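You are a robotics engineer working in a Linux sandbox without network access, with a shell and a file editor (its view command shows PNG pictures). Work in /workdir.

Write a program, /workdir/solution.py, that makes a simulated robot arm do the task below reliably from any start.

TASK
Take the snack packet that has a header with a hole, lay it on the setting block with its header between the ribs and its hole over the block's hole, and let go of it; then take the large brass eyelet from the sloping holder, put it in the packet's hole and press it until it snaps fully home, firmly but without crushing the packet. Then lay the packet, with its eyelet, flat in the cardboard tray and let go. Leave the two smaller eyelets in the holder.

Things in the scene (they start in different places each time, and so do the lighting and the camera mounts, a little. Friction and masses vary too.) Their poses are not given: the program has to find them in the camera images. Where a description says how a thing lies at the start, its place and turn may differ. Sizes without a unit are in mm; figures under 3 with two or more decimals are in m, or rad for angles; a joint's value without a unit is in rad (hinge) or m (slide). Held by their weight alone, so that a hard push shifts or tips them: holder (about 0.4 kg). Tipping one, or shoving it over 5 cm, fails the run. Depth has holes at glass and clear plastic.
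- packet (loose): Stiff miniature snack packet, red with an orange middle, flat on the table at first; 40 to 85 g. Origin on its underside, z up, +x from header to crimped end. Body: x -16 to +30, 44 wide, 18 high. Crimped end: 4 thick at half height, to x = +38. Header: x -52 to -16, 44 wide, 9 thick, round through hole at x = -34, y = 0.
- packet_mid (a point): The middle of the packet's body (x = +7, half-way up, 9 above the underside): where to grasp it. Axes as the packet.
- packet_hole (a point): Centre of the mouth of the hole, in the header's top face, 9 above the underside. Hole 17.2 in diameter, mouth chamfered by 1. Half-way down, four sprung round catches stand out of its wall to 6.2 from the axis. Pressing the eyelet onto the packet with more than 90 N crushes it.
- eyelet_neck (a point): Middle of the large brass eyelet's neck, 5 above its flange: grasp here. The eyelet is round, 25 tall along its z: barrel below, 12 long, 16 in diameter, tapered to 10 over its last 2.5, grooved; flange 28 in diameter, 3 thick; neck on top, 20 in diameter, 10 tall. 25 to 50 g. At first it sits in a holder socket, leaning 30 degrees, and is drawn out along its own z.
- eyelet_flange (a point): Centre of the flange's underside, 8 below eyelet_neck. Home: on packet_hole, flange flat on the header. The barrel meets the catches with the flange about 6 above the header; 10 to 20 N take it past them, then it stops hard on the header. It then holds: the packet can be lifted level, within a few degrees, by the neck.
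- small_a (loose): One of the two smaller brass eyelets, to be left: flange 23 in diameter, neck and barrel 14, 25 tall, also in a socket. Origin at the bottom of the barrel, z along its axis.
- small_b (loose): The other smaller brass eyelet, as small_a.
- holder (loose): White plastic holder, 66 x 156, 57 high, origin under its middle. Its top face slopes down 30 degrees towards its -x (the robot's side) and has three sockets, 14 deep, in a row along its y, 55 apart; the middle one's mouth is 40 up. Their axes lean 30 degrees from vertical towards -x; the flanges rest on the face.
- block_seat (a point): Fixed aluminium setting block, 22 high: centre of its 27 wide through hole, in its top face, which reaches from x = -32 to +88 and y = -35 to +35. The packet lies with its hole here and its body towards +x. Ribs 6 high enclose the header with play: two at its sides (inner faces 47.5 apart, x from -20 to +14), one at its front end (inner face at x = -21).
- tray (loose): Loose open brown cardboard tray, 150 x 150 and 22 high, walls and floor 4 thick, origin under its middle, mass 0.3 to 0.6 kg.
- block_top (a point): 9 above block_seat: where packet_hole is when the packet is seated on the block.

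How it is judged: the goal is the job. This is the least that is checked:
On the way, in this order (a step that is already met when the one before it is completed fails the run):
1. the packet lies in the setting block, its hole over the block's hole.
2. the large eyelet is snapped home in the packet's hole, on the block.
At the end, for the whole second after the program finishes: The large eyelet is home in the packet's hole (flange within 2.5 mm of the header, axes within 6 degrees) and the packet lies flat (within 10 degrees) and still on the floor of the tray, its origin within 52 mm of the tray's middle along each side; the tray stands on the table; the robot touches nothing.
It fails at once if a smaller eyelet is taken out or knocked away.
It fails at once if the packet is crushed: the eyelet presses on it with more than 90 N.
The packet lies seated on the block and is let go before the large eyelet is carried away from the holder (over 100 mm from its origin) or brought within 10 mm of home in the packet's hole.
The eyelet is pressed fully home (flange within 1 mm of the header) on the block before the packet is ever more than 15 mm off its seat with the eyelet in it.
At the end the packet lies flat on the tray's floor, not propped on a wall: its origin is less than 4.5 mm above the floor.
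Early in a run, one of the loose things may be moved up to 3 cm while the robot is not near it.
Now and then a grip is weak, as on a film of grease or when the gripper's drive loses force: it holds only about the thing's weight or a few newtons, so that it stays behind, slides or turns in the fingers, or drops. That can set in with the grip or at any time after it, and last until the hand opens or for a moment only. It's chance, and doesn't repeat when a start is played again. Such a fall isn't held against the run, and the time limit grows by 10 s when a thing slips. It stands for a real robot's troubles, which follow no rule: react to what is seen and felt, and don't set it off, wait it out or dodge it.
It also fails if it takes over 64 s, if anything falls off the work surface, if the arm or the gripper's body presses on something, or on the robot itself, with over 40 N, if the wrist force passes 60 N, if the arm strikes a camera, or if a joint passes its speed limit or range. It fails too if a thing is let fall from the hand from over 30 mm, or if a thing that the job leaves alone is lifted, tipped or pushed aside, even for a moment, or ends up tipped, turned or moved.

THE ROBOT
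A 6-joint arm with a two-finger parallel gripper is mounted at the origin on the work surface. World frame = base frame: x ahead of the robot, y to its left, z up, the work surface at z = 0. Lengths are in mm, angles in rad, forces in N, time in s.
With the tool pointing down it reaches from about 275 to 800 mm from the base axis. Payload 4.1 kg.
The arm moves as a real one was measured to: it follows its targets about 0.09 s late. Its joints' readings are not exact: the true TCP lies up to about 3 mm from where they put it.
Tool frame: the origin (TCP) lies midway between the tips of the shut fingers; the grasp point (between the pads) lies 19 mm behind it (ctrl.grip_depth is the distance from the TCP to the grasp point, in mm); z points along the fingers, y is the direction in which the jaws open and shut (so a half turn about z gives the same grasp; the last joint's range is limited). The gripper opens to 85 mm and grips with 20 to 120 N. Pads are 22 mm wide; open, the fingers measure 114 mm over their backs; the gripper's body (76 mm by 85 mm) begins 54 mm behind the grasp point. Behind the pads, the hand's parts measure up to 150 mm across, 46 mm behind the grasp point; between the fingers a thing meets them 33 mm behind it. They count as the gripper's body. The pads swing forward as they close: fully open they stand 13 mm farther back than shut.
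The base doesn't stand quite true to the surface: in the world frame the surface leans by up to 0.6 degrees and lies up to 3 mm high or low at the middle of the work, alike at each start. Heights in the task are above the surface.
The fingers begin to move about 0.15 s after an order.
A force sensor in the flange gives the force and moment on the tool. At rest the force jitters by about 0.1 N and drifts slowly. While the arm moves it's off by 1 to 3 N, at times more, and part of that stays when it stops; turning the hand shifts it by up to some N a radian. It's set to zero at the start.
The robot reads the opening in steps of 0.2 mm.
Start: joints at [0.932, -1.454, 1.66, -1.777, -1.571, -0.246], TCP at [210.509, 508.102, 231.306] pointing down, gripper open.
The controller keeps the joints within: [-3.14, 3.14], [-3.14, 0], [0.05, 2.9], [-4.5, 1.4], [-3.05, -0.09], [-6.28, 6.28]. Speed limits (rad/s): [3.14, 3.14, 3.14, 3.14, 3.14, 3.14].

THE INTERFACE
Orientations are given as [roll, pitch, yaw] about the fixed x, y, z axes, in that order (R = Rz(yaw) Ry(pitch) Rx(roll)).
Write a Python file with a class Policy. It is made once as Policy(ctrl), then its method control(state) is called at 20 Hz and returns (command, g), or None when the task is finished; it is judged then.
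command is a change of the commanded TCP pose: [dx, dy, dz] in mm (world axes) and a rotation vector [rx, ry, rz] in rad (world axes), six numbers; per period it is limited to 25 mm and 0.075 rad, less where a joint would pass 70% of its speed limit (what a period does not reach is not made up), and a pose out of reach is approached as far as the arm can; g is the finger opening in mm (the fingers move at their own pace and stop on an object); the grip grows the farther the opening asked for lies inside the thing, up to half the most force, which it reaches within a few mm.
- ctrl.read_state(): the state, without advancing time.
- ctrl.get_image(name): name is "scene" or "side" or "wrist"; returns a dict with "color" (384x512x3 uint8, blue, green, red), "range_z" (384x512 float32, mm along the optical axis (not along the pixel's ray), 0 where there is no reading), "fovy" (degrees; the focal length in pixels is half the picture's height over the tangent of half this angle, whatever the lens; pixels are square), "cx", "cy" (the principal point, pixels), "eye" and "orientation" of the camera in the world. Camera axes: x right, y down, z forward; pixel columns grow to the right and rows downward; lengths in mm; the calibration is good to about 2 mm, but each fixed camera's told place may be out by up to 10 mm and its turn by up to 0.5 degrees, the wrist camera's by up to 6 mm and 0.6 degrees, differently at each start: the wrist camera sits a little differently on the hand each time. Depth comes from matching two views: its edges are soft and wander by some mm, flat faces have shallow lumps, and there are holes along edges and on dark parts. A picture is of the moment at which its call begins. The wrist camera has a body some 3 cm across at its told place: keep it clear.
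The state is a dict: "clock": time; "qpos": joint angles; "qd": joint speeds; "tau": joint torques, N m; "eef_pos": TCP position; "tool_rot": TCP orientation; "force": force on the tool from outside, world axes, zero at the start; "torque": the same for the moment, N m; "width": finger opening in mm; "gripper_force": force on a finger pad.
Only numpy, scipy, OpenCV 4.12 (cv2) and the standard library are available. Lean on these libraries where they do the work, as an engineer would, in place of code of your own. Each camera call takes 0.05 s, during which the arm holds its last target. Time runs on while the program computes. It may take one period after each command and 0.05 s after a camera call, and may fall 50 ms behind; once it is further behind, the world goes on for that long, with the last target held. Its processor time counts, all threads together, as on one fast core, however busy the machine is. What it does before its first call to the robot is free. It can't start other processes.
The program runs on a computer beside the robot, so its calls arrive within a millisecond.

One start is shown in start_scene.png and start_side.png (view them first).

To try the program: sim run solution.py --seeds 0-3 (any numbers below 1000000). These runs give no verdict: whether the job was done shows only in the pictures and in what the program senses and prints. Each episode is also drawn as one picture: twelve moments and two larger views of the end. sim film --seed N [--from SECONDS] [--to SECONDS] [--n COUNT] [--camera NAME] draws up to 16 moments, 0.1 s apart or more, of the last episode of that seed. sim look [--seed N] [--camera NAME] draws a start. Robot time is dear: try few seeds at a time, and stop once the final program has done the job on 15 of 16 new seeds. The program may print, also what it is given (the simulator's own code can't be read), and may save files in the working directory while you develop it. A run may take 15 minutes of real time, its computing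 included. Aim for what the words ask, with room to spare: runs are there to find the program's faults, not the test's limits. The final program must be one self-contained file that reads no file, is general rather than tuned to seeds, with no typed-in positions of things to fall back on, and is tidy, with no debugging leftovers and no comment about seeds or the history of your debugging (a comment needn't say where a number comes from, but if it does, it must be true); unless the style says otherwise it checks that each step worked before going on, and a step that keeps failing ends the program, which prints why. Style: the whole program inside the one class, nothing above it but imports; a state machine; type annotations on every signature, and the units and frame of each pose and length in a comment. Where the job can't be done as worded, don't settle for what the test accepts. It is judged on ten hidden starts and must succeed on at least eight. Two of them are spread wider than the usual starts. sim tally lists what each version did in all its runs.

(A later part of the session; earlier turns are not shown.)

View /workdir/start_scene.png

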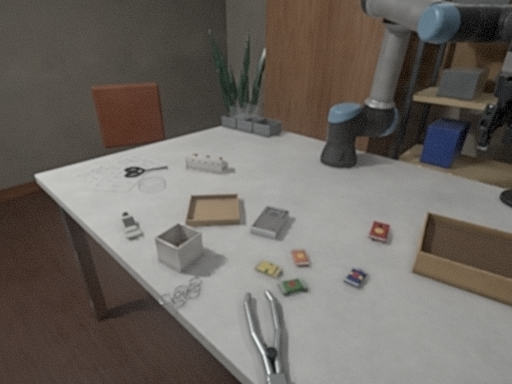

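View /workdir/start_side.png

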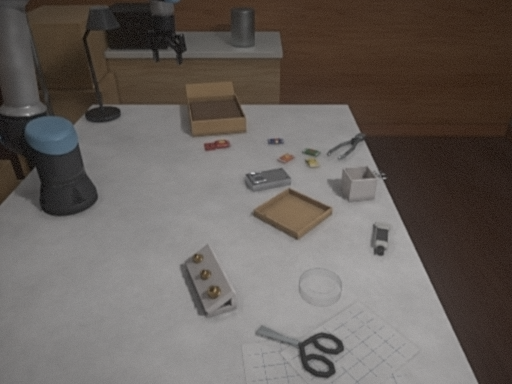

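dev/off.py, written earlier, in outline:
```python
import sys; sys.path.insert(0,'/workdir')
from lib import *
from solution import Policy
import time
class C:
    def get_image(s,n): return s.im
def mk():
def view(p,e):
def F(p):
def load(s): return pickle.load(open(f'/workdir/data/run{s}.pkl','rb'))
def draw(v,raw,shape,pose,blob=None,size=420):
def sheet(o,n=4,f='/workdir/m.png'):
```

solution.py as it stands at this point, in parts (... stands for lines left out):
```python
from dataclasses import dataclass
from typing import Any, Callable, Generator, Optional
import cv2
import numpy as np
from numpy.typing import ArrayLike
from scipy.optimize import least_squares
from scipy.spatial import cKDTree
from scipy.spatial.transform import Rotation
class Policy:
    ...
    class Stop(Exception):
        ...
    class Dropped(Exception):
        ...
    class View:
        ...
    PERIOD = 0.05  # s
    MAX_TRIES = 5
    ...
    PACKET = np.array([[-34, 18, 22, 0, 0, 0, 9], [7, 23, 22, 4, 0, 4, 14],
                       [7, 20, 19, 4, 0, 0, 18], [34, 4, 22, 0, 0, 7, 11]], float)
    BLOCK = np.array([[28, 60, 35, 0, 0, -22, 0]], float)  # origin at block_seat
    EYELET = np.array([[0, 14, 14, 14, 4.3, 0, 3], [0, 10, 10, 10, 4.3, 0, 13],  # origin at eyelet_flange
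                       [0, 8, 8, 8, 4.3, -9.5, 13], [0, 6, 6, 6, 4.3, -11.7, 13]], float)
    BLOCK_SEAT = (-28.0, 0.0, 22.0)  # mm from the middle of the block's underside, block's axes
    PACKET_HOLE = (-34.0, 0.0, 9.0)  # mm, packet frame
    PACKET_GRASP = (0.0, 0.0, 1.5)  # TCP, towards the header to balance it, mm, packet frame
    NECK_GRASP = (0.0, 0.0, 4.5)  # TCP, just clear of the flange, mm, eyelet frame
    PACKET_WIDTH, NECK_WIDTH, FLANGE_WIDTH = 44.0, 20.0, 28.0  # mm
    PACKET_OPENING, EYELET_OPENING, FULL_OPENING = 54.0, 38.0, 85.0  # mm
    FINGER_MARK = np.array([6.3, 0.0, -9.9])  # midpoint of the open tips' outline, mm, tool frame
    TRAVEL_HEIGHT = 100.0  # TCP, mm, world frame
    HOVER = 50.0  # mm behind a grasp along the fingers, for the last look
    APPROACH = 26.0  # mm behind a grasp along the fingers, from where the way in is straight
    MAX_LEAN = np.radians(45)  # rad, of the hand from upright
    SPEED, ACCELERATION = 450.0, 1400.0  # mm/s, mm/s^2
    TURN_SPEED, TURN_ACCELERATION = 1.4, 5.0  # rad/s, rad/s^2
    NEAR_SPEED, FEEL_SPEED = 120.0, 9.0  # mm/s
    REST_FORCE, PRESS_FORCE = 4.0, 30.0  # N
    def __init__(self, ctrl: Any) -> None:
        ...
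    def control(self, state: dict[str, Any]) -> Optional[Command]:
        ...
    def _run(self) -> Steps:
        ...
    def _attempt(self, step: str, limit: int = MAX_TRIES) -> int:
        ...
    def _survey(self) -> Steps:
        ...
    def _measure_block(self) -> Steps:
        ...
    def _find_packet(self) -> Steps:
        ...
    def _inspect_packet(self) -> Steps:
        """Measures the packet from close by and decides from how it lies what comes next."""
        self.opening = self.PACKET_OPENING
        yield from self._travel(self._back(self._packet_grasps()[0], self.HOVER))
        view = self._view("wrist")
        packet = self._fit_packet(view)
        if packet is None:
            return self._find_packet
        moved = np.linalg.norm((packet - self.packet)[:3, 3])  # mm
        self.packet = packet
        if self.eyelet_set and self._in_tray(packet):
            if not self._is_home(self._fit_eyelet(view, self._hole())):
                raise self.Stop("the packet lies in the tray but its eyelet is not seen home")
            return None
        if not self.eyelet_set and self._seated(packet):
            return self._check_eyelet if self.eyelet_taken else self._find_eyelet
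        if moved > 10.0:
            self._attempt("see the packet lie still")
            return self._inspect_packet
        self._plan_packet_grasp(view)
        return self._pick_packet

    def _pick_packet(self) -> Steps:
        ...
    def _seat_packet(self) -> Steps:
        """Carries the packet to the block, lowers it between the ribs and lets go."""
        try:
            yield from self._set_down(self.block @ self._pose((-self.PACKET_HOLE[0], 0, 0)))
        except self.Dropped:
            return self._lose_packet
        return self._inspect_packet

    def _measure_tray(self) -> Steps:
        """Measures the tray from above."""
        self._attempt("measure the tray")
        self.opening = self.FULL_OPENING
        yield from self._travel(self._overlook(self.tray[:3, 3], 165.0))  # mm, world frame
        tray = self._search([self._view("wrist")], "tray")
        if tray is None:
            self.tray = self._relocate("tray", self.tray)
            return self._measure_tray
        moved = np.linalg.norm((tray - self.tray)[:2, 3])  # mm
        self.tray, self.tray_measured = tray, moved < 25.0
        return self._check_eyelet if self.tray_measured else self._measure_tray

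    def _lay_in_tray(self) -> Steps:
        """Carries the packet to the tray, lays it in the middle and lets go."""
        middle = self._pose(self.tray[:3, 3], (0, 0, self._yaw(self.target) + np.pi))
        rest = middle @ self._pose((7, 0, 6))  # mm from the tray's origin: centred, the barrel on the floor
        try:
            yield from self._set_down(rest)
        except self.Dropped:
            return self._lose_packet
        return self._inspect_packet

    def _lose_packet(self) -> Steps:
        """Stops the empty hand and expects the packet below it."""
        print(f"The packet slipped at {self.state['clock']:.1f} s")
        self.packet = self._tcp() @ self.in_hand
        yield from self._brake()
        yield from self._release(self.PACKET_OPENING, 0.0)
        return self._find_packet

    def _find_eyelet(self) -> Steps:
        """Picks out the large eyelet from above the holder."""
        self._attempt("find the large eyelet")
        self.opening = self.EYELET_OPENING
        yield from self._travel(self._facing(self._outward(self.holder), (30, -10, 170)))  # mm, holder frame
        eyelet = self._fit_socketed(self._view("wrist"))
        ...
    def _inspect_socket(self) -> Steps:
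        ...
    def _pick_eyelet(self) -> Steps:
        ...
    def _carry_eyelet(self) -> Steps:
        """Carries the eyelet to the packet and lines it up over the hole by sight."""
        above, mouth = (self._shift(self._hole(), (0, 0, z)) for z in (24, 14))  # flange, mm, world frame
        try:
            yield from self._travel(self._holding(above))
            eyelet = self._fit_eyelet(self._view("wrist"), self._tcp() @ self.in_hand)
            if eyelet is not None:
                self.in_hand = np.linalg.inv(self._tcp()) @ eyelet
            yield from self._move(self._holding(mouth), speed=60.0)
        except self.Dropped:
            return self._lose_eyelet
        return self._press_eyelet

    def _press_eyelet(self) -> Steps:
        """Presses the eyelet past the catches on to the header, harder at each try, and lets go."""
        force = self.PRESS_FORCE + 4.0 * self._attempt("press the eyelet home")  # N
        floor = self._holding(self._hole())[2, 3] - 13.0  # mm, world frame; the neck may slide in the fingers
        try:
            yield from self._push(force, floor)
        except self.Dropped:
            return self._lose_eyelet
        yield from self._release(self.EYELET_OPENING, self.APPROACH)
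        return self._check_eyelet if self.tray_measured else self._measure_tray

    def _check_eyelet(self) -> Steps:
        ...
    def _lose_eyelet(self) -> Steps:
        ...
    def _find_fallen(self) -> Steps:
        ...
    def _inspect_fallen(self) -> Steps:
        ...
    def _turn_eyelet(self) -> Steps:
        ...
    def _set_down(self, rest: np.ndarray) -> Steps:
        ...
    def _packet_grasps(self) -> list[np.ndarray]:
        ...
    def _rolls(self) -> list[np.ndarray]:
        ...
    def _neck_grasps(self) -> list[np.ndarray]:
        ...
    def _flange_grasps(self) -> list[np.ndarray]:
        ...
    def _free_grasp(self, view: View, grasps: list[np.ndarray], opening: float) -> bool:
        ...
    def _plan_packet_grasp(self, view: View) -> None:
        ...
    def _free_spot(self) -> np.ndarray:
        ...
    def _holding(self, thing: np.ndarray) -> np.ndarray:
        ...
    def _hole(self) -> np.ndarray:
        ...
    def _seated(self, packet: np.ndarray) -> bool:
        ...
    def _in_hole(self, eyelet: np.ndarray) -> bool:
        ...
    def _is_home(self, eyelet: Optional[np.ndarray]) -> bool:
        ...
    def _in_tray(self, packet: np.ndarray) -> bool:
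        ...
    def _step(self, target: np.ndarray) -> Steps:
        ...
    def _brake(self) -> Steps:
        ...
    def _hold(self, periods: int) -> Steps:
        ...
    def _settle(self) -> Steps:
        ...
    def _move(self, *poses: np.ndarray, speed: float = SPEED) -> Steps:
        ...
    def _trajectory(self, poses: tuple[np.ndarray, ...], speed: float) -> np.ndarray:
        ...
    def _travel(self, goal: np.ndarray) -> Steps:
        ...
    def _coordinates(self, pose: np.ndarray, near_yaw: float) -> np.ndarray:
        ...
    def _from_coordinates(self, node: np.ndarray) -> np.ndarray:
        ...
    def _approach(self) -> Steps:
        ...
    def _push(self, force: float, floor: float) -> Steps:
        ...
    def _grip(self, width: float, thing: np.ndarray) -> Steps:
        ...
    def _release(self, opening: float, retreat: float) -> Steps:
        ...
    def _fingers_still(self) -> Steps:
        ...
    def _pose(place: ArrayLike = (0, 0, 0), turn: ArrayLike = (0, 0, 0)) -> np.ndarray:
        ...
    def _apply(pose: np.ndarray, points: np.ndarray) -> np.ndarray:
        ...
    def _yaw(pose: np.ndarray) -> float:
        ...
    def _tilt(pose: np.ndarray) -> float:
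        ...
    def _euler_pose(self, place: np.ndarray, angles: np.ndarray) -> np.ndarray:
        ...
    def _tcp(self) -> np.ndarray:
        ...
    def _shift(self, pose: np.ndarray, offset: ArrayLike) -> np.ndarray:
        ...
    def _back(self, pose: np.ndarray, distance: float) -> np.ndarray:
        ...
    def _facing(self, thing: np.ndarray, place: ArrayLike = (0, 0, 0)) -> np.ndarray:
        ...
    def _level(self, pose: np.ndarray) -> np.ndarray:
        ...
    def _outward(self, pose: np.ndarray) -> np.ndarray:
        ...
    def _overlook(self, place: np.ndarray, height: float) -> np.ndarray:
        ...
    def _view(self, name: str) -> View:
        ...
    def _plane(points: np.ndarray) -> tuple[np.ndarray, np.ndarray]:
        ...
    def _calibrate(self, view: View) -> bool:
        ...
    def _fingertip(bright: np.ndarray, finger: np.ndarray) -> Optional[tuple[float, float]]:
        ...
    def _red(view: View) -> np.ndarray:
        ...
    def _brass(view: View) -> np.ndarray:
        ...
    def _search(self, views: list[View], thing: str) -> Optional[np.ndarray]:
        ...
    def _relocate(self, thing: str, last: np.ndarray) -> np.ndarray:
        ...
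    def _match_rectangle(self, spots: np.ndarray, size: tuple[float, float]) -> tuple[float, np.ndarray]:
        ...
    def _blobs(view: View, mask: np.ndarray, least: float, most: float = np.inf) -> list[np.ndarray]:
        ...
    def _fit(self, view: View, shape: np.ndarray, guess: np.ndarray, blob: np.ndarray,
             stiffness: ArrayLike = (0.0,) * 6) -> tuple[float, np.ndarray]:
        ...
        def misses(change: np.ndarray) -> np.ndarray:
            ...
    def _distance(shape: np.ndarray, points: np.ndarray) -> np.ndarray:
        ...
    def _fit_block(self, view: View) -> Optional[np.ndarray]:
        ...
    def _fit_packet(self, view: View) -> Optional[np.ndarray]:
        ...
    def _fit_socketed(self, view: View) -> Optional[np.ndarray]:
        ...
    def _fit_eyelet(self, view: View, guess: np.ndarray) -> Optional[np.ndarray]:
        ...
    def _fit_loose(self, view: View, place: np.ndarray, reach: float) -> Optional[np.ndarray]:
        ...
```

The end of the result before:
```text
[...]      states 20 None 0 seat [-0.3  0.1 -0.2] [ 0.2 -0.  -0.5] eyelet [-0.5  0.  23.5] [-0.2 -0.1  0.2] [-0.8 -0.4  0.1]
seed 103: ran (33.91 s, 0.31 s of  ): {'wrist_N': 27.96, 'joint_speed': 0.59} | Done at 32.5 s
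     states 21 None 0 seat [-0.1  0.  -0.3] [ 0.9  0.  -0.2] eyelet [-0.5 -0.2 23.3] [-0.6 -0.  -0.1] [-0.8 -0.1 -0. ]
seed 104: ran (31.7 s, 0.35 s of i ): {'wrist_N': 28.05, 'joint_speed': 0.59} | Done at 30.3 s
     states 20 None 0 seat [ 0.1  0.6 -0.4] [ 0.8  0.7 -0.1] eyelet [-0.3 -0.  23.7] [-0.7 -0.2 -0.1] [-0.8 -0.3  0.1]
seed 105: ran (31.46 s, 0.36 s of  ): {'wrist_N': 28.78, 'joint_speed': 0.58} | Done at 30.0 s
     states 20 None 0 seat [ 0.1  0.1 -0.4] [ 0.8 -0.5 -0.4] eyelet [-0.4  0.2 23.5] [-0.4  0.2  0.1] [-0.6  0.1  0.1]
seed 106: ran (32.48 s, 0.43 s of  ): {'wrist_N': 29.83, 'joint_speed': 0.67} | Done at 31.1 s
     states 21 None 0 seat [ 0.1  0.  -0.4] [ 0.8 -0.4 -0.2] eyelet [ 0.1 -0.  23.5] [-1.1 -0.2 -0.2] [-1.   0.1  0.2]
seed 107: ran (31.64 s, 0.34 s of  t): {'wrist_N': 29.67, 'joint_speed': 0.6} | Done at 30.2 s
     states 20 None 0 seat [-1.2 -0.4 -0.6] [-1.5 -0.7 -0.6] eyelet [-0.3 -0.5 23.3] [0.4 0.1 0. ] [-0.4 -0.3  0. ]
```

```bash
cd /workdir; sim run solution.py --seeds 108-115 | tee o2.txt | grep -v drawn; python3 - <<'E'
import cv2,re,numpy as np
f=re.findall(r'seed (\d+) drawn, picture: (\S+)',open('o.txt').read()+open('o2.txt').read())
for k in (0,1):
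    o=[]
    for s,p in f[8*k:8*k+8]:
        im=cv2.resize(cv2.imread(p)[675:],None,fx=.75,fy=.75,interpolation=cv2.INTER_AREA);cv2.putText(im,s,(5,50),0,.9,(0,255,255),2);o.append(im)
    cv2.imwrite(f'm{k}.png',np.vstack([np.hstack(o[i:i+2]) for i in range(0,8,2)]))
E
```

View /workdir/m0.png

View /workdir/m1.png

```text
seed 108: ran (32.62 s, 0.47 s of it while the program computed)
  peaks (forces smoothed over 0.04 s; joint_speed as a share of its limit): {'wrist_N': 28.74, 'joint_speed': 0.61}
  printed:
    Done at 31.3 s
seed 109: ran (33.36 s, 0.26 s of it while the program computed)
  peaks (forces smoothed over 0.04 s; joint_speed as a share of its limit): {'wrist_N': 28.98, 'joint_speed': 0.6}
  printed:
    Done at 32.0 s
seed 110: ran (32.47 s, 0.22 s of it while the program computed)
  peaks (forces smoothed over 0.04 s; joint_speed as a share of its limit): {'wrist_N': 27.97, 'joint_speed': 0.61}
  printed:
    Done at 31.1 s
seed 111: ran (33.79 s, 0.19 s of it while the program computed)
  peaks (forces smoothed over 0.04 s; joint_speed as a share of its limit): {'wrist_N': 29.48, 'joint_speed': 0.59}
  printed:
    Done at 32.4 s
seed 112: ran (34.69 s, 0.24 s of it while the program computed)
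  peaks (forces smoothed over 0.04 s; joint_speed as a share of its limit): {'wrist_N': 29.76, 'joint_speed': 0.6}
  printed:
    Done at 33.3 s
seed 113: ran (34.12 s, 0.32 s of it while the program computed)
  peaks (forces smoothed over 0.04 s; joint_speed as a share of its limit): {'wrist_N': 29.09, 'joint_speed': 0.61}
  printed:
    Done at 32.8 s
seed 114: ran (32.72 s, 0.23 s of it while the program computed)
  peaks (forces smoothed over 0.04 s; joint_speed as a share of its limit): {'wrist_N': 28.85, 'joint_speed': 0.6}
  printed:
    Done at 31.4 s
seed 115: ran (33.62 s, 0.22 s of it while the program computed)
  peaks (forces smoothed over 0.04 s; joint_speed as a share of its limit): {'wrist_N': 27.82, 'joint_speed': 0.67}
  printed:
    Done at 32.3 s
8 run
```

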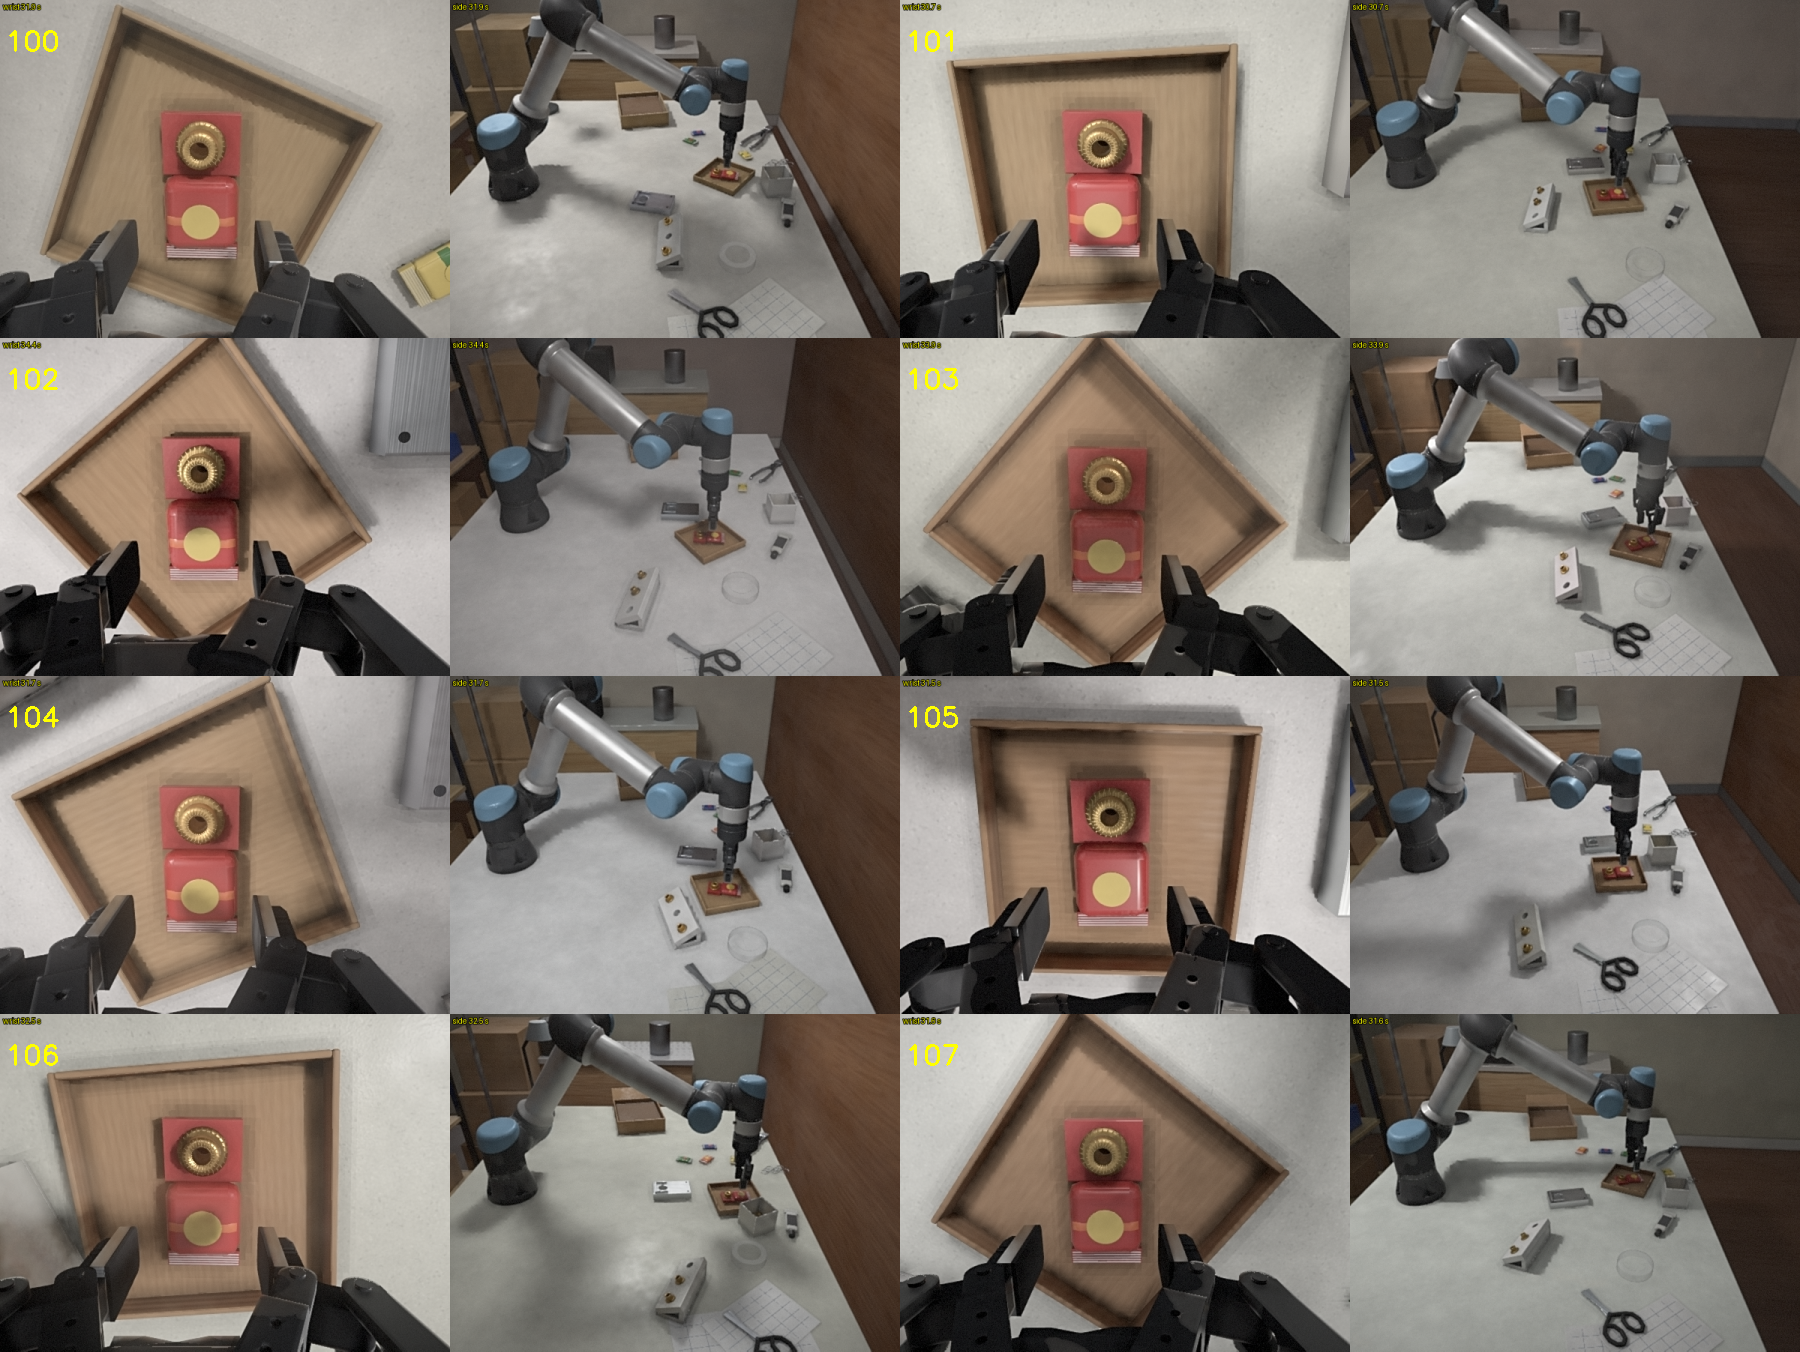

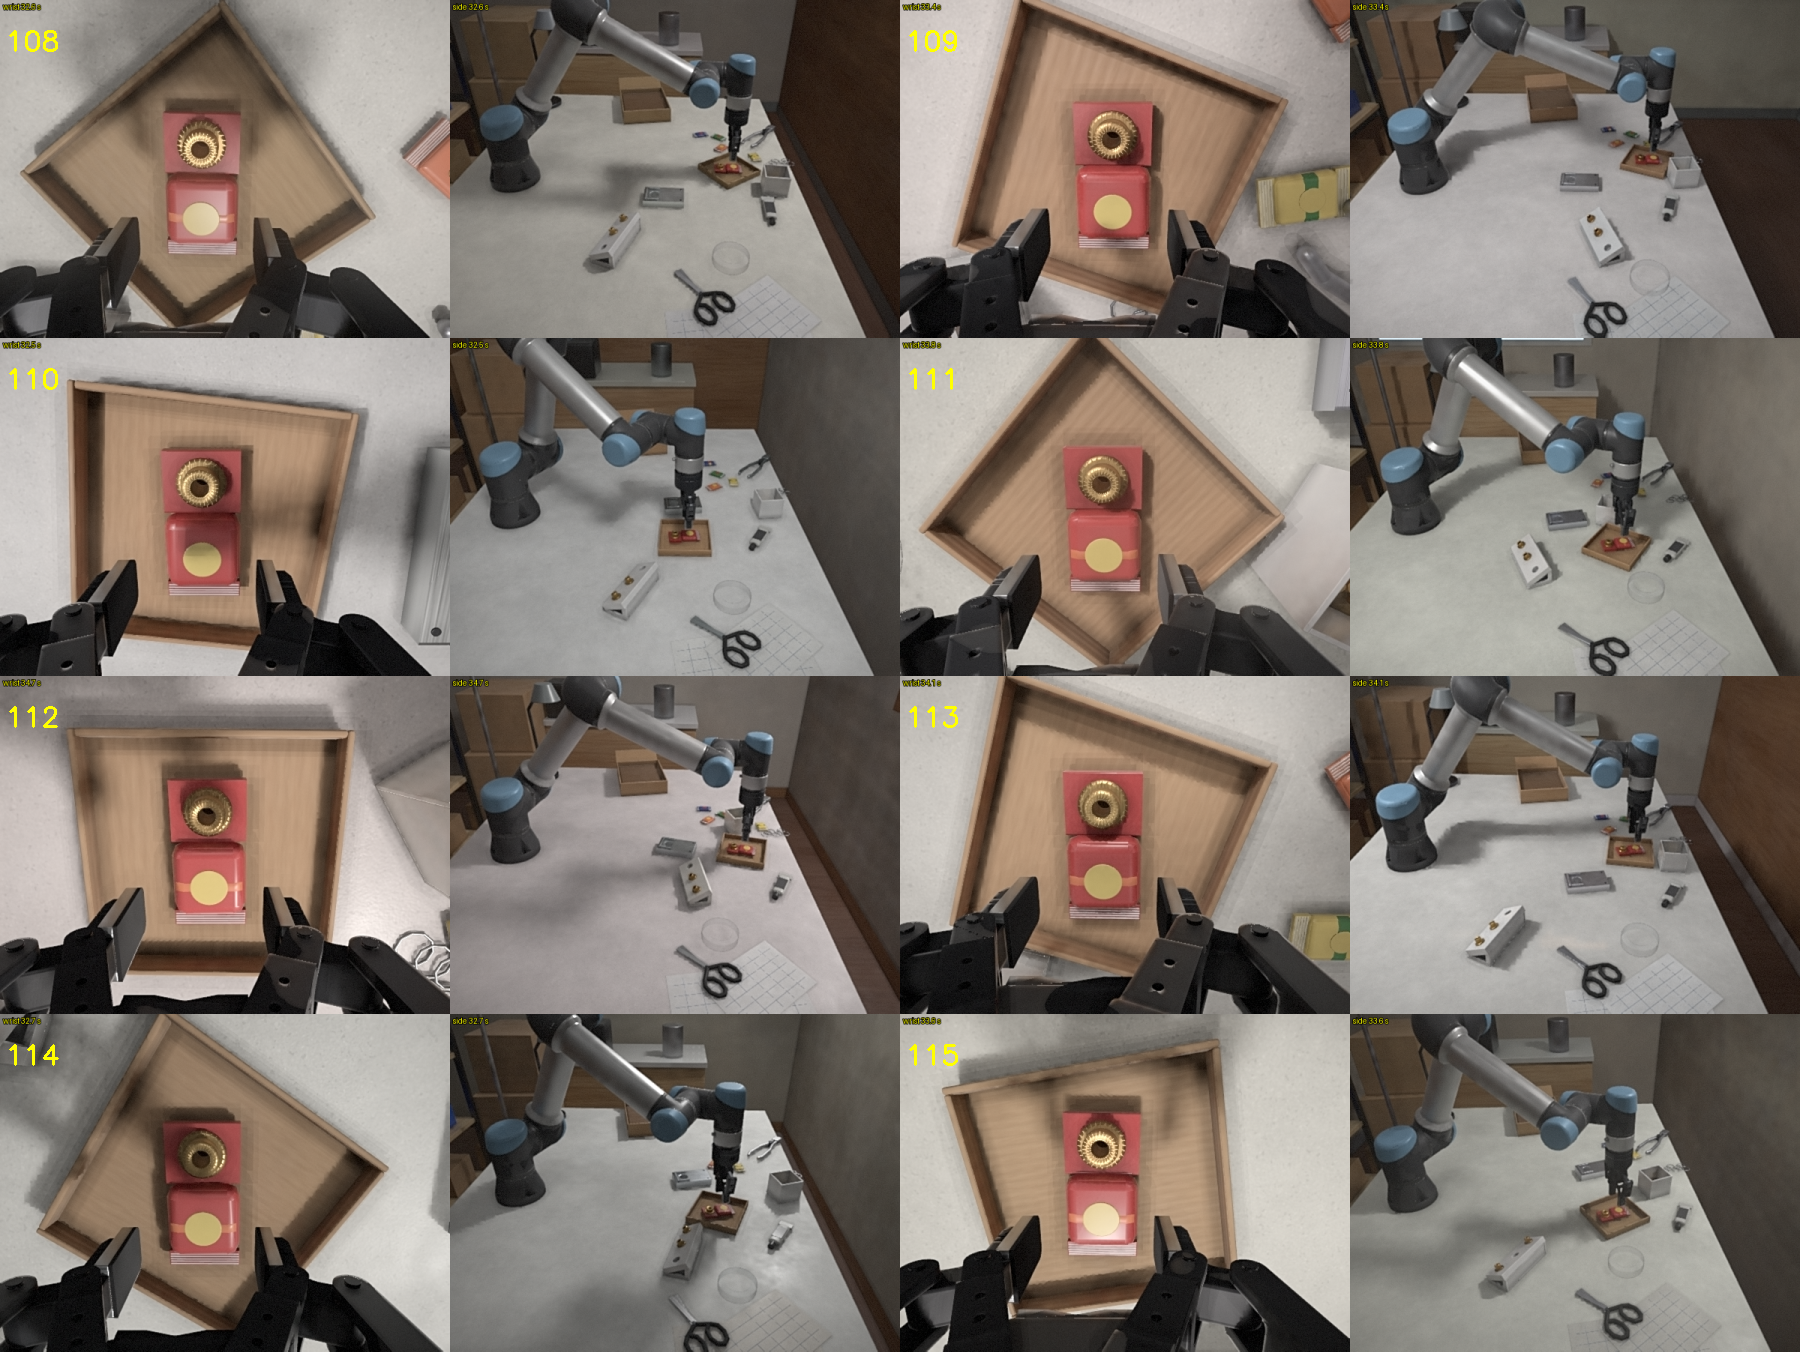

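```bash
cd /workdir; python3 - <<'E'
import cv2,re,numpy as np
f=dict(re.findall(r'seed (\d+) drawn, picture: (\S+)',open('o2.txt').read()))
cv2.imwrite('m.png',np.hstack([cv2.resize(cv2.imread(f[s])[675+250:675+400,600+x:600+x+170],None,fx=4,fy=4,interpolation=cv2.INTER_CUBIC) for s,x in (('114',230),('115',140))]))
E
cd dev; cat > replay.py <<'E'
from off import *
for seed,first,start in ((7,10,'_lose_eyelet'),(6,10,'_lose_eyelet'),(11,6,'_lose_packet'),(13,6,'_lose_packet')):
    r=load(seed);imgs=r['img'][first:]
    class C2:
        def get_image(s,n): return imgs.pop(0)[2]
    p=Policy(C2());p.white=r['white'];p.mount_fix=imgs[0][3];st=dict(imgs[0][1]);p.state=st;p.target=p._tcp()
    p.block=[f for f in r['fit'] if len(f[1])==1][0][5];p.packet=p.block@p._pose((34,0,0));p.eyelet_taken=start=='_lose_eyelet'
    p.in_hand=p._pose((30,-10,100),(0,np.pi,0));state=getattr(p,start);out=[]
    try:
      while state.__name__ not in('_measure_tray','_find_eyelet'):
        out.append(state.__name__[1:]);g=state()
        try:
            while 1:
                next(g);w={5.:16.5,13.:23.,29.:42.5}.get(p.opening,p.opening)
                st.update(eef_pos=p.target[:3,3],tool_rot=Rot.from_matrix(p.target[:3,:3]).as_euler('xyz'),width=w,gripper_force=60.,qd=np.zeros(6))
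        except StopIteration as e: state=e.value
    except Policy.Stop as e: out.append(f'STOP {e}')
    print(seed,' > '.join(out),'>',state.__name__)
E
OMP_NUM_THREADS=1 python3 replay.py; cd ..; cmp solution.py dev/v1.py && echo unchanged; sim tally; grep -n -i -E "seed|debug|open\(|pickle" solution.py
```

View /workdir/m.png

```text
The eyelet slipped at 21.0 s
7 lose_eyelet > find_fallen > inspect_fallen > turn_eyelet > inspect_fallen > turn_eyelet > inspect_fallen > pick_eyelet > carry_eyelet > press_eyelet > _measure_tray
The eyelet slipped at 19.1 s
6 lose_eyelet > find_fallen > inspect_fallen > pick_eyelet > carry_eyelet > press_eyelet > _measure_tray
The packet slipped at 9.3 s
11 lose_packet > find_packet > inspect_packet > pick_packet > seat_packet > inspect_packet > _find_eyelet
The packet slipped at 10.3 s
13 lose_packet > find_packet > STOP the packet has landed on its side or its back and cannot be turned over > _find_packet
unchanged
version 1, dev/probe.py: 2 runs, on seeds 0-1; peak wrist force 3 N, highest fall 0 mm, largest shift of a thing to be left alone 0 mm
version 2, dev/snap.py: 16 runs, on seeds 2-17; peak wrist force 0 N, highest fall 0 mm, largest shift of a thing to be left alone 0 mm
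version 3, dev/run.py: 1 runs, on seeds 0; peak wrist force 7 N, highest fall 0 mm, largest shift of a thing to be left alone 2 mm
version 4, dev/run.py: 1 runs, on seeds 1; peak wrist force 29 N, highest fall 7 mm, largest shift of a thing to be left alone 0 mm
version 5, dev/run.py: 4 runs, on seeds 2-5; peak wrist force 30 N, highest fall 2 mm, largest shift of a thing to be left alone 0 mm
version 6, dev/run.py: 4 runs, on seeds 6-9; peak wrist force 29 N, highest fall 72 mm, largest shift of a thing to be left alone 1 mm
version 7, dev/run.py: 2 runs, on seeds 6-7; peak wrist force 29 N, highest fall 64 mm, largest shift of a thing to be left alone 0 mm
version 8, dev/run.py: 4 runs, on seeds 10-13; peak wrist force 30 N, highest fall 111 mm, largest shift of a thing to be left alone 0 mm
version 9, dev/run.py: 2 runs, on seeds 14-15; peak wrist force 31 N, highest fall 1 mm, largest shift of a thing to be left alone 0 mm
version 10, dev/run.py: 3 runs, on seeds 16-18; peak wrist force 30 N, highest fall 1 mm, largest shift of a thing to be left alone 0 mm
version 11, dev/run.py: 8 runs, on seeds 100-107; peak wrist force 30 N, highest fall 1 mm, largest shift of a thing to be left alone 0 mm
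version 12, solution.py as it stands: 8 runs, on seeds 108-115; peak wrist force 30 N, highest fall 1 mm, largest shift of a thing to be left alone 0 mm
```

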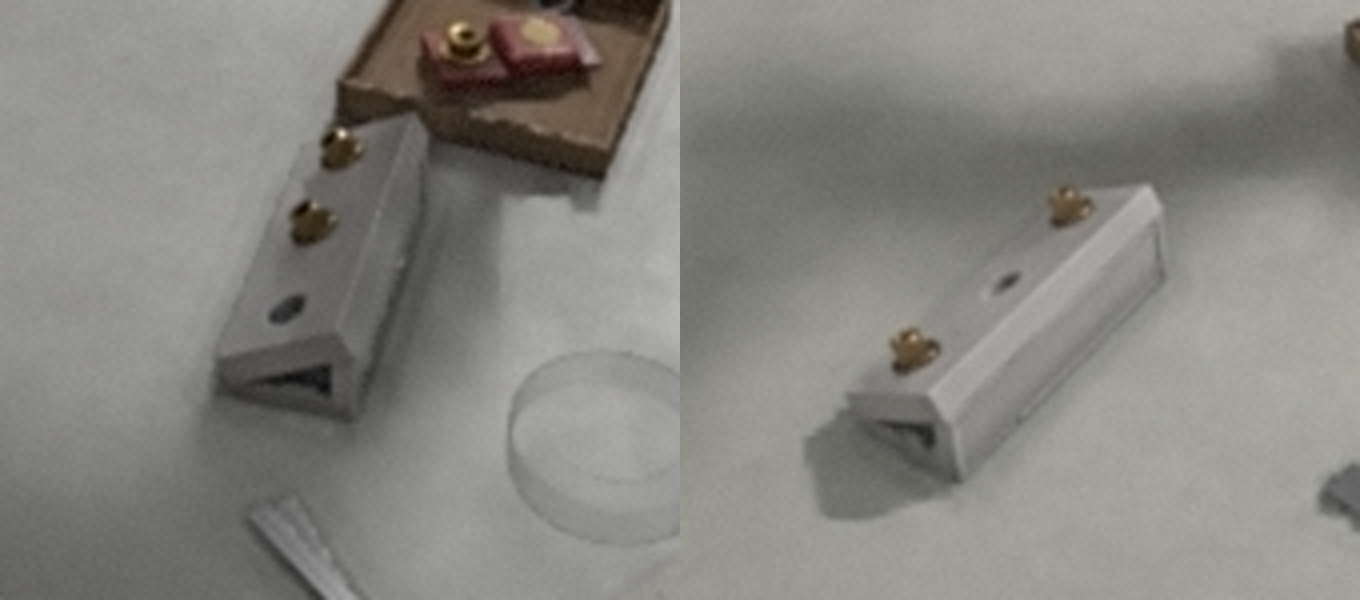

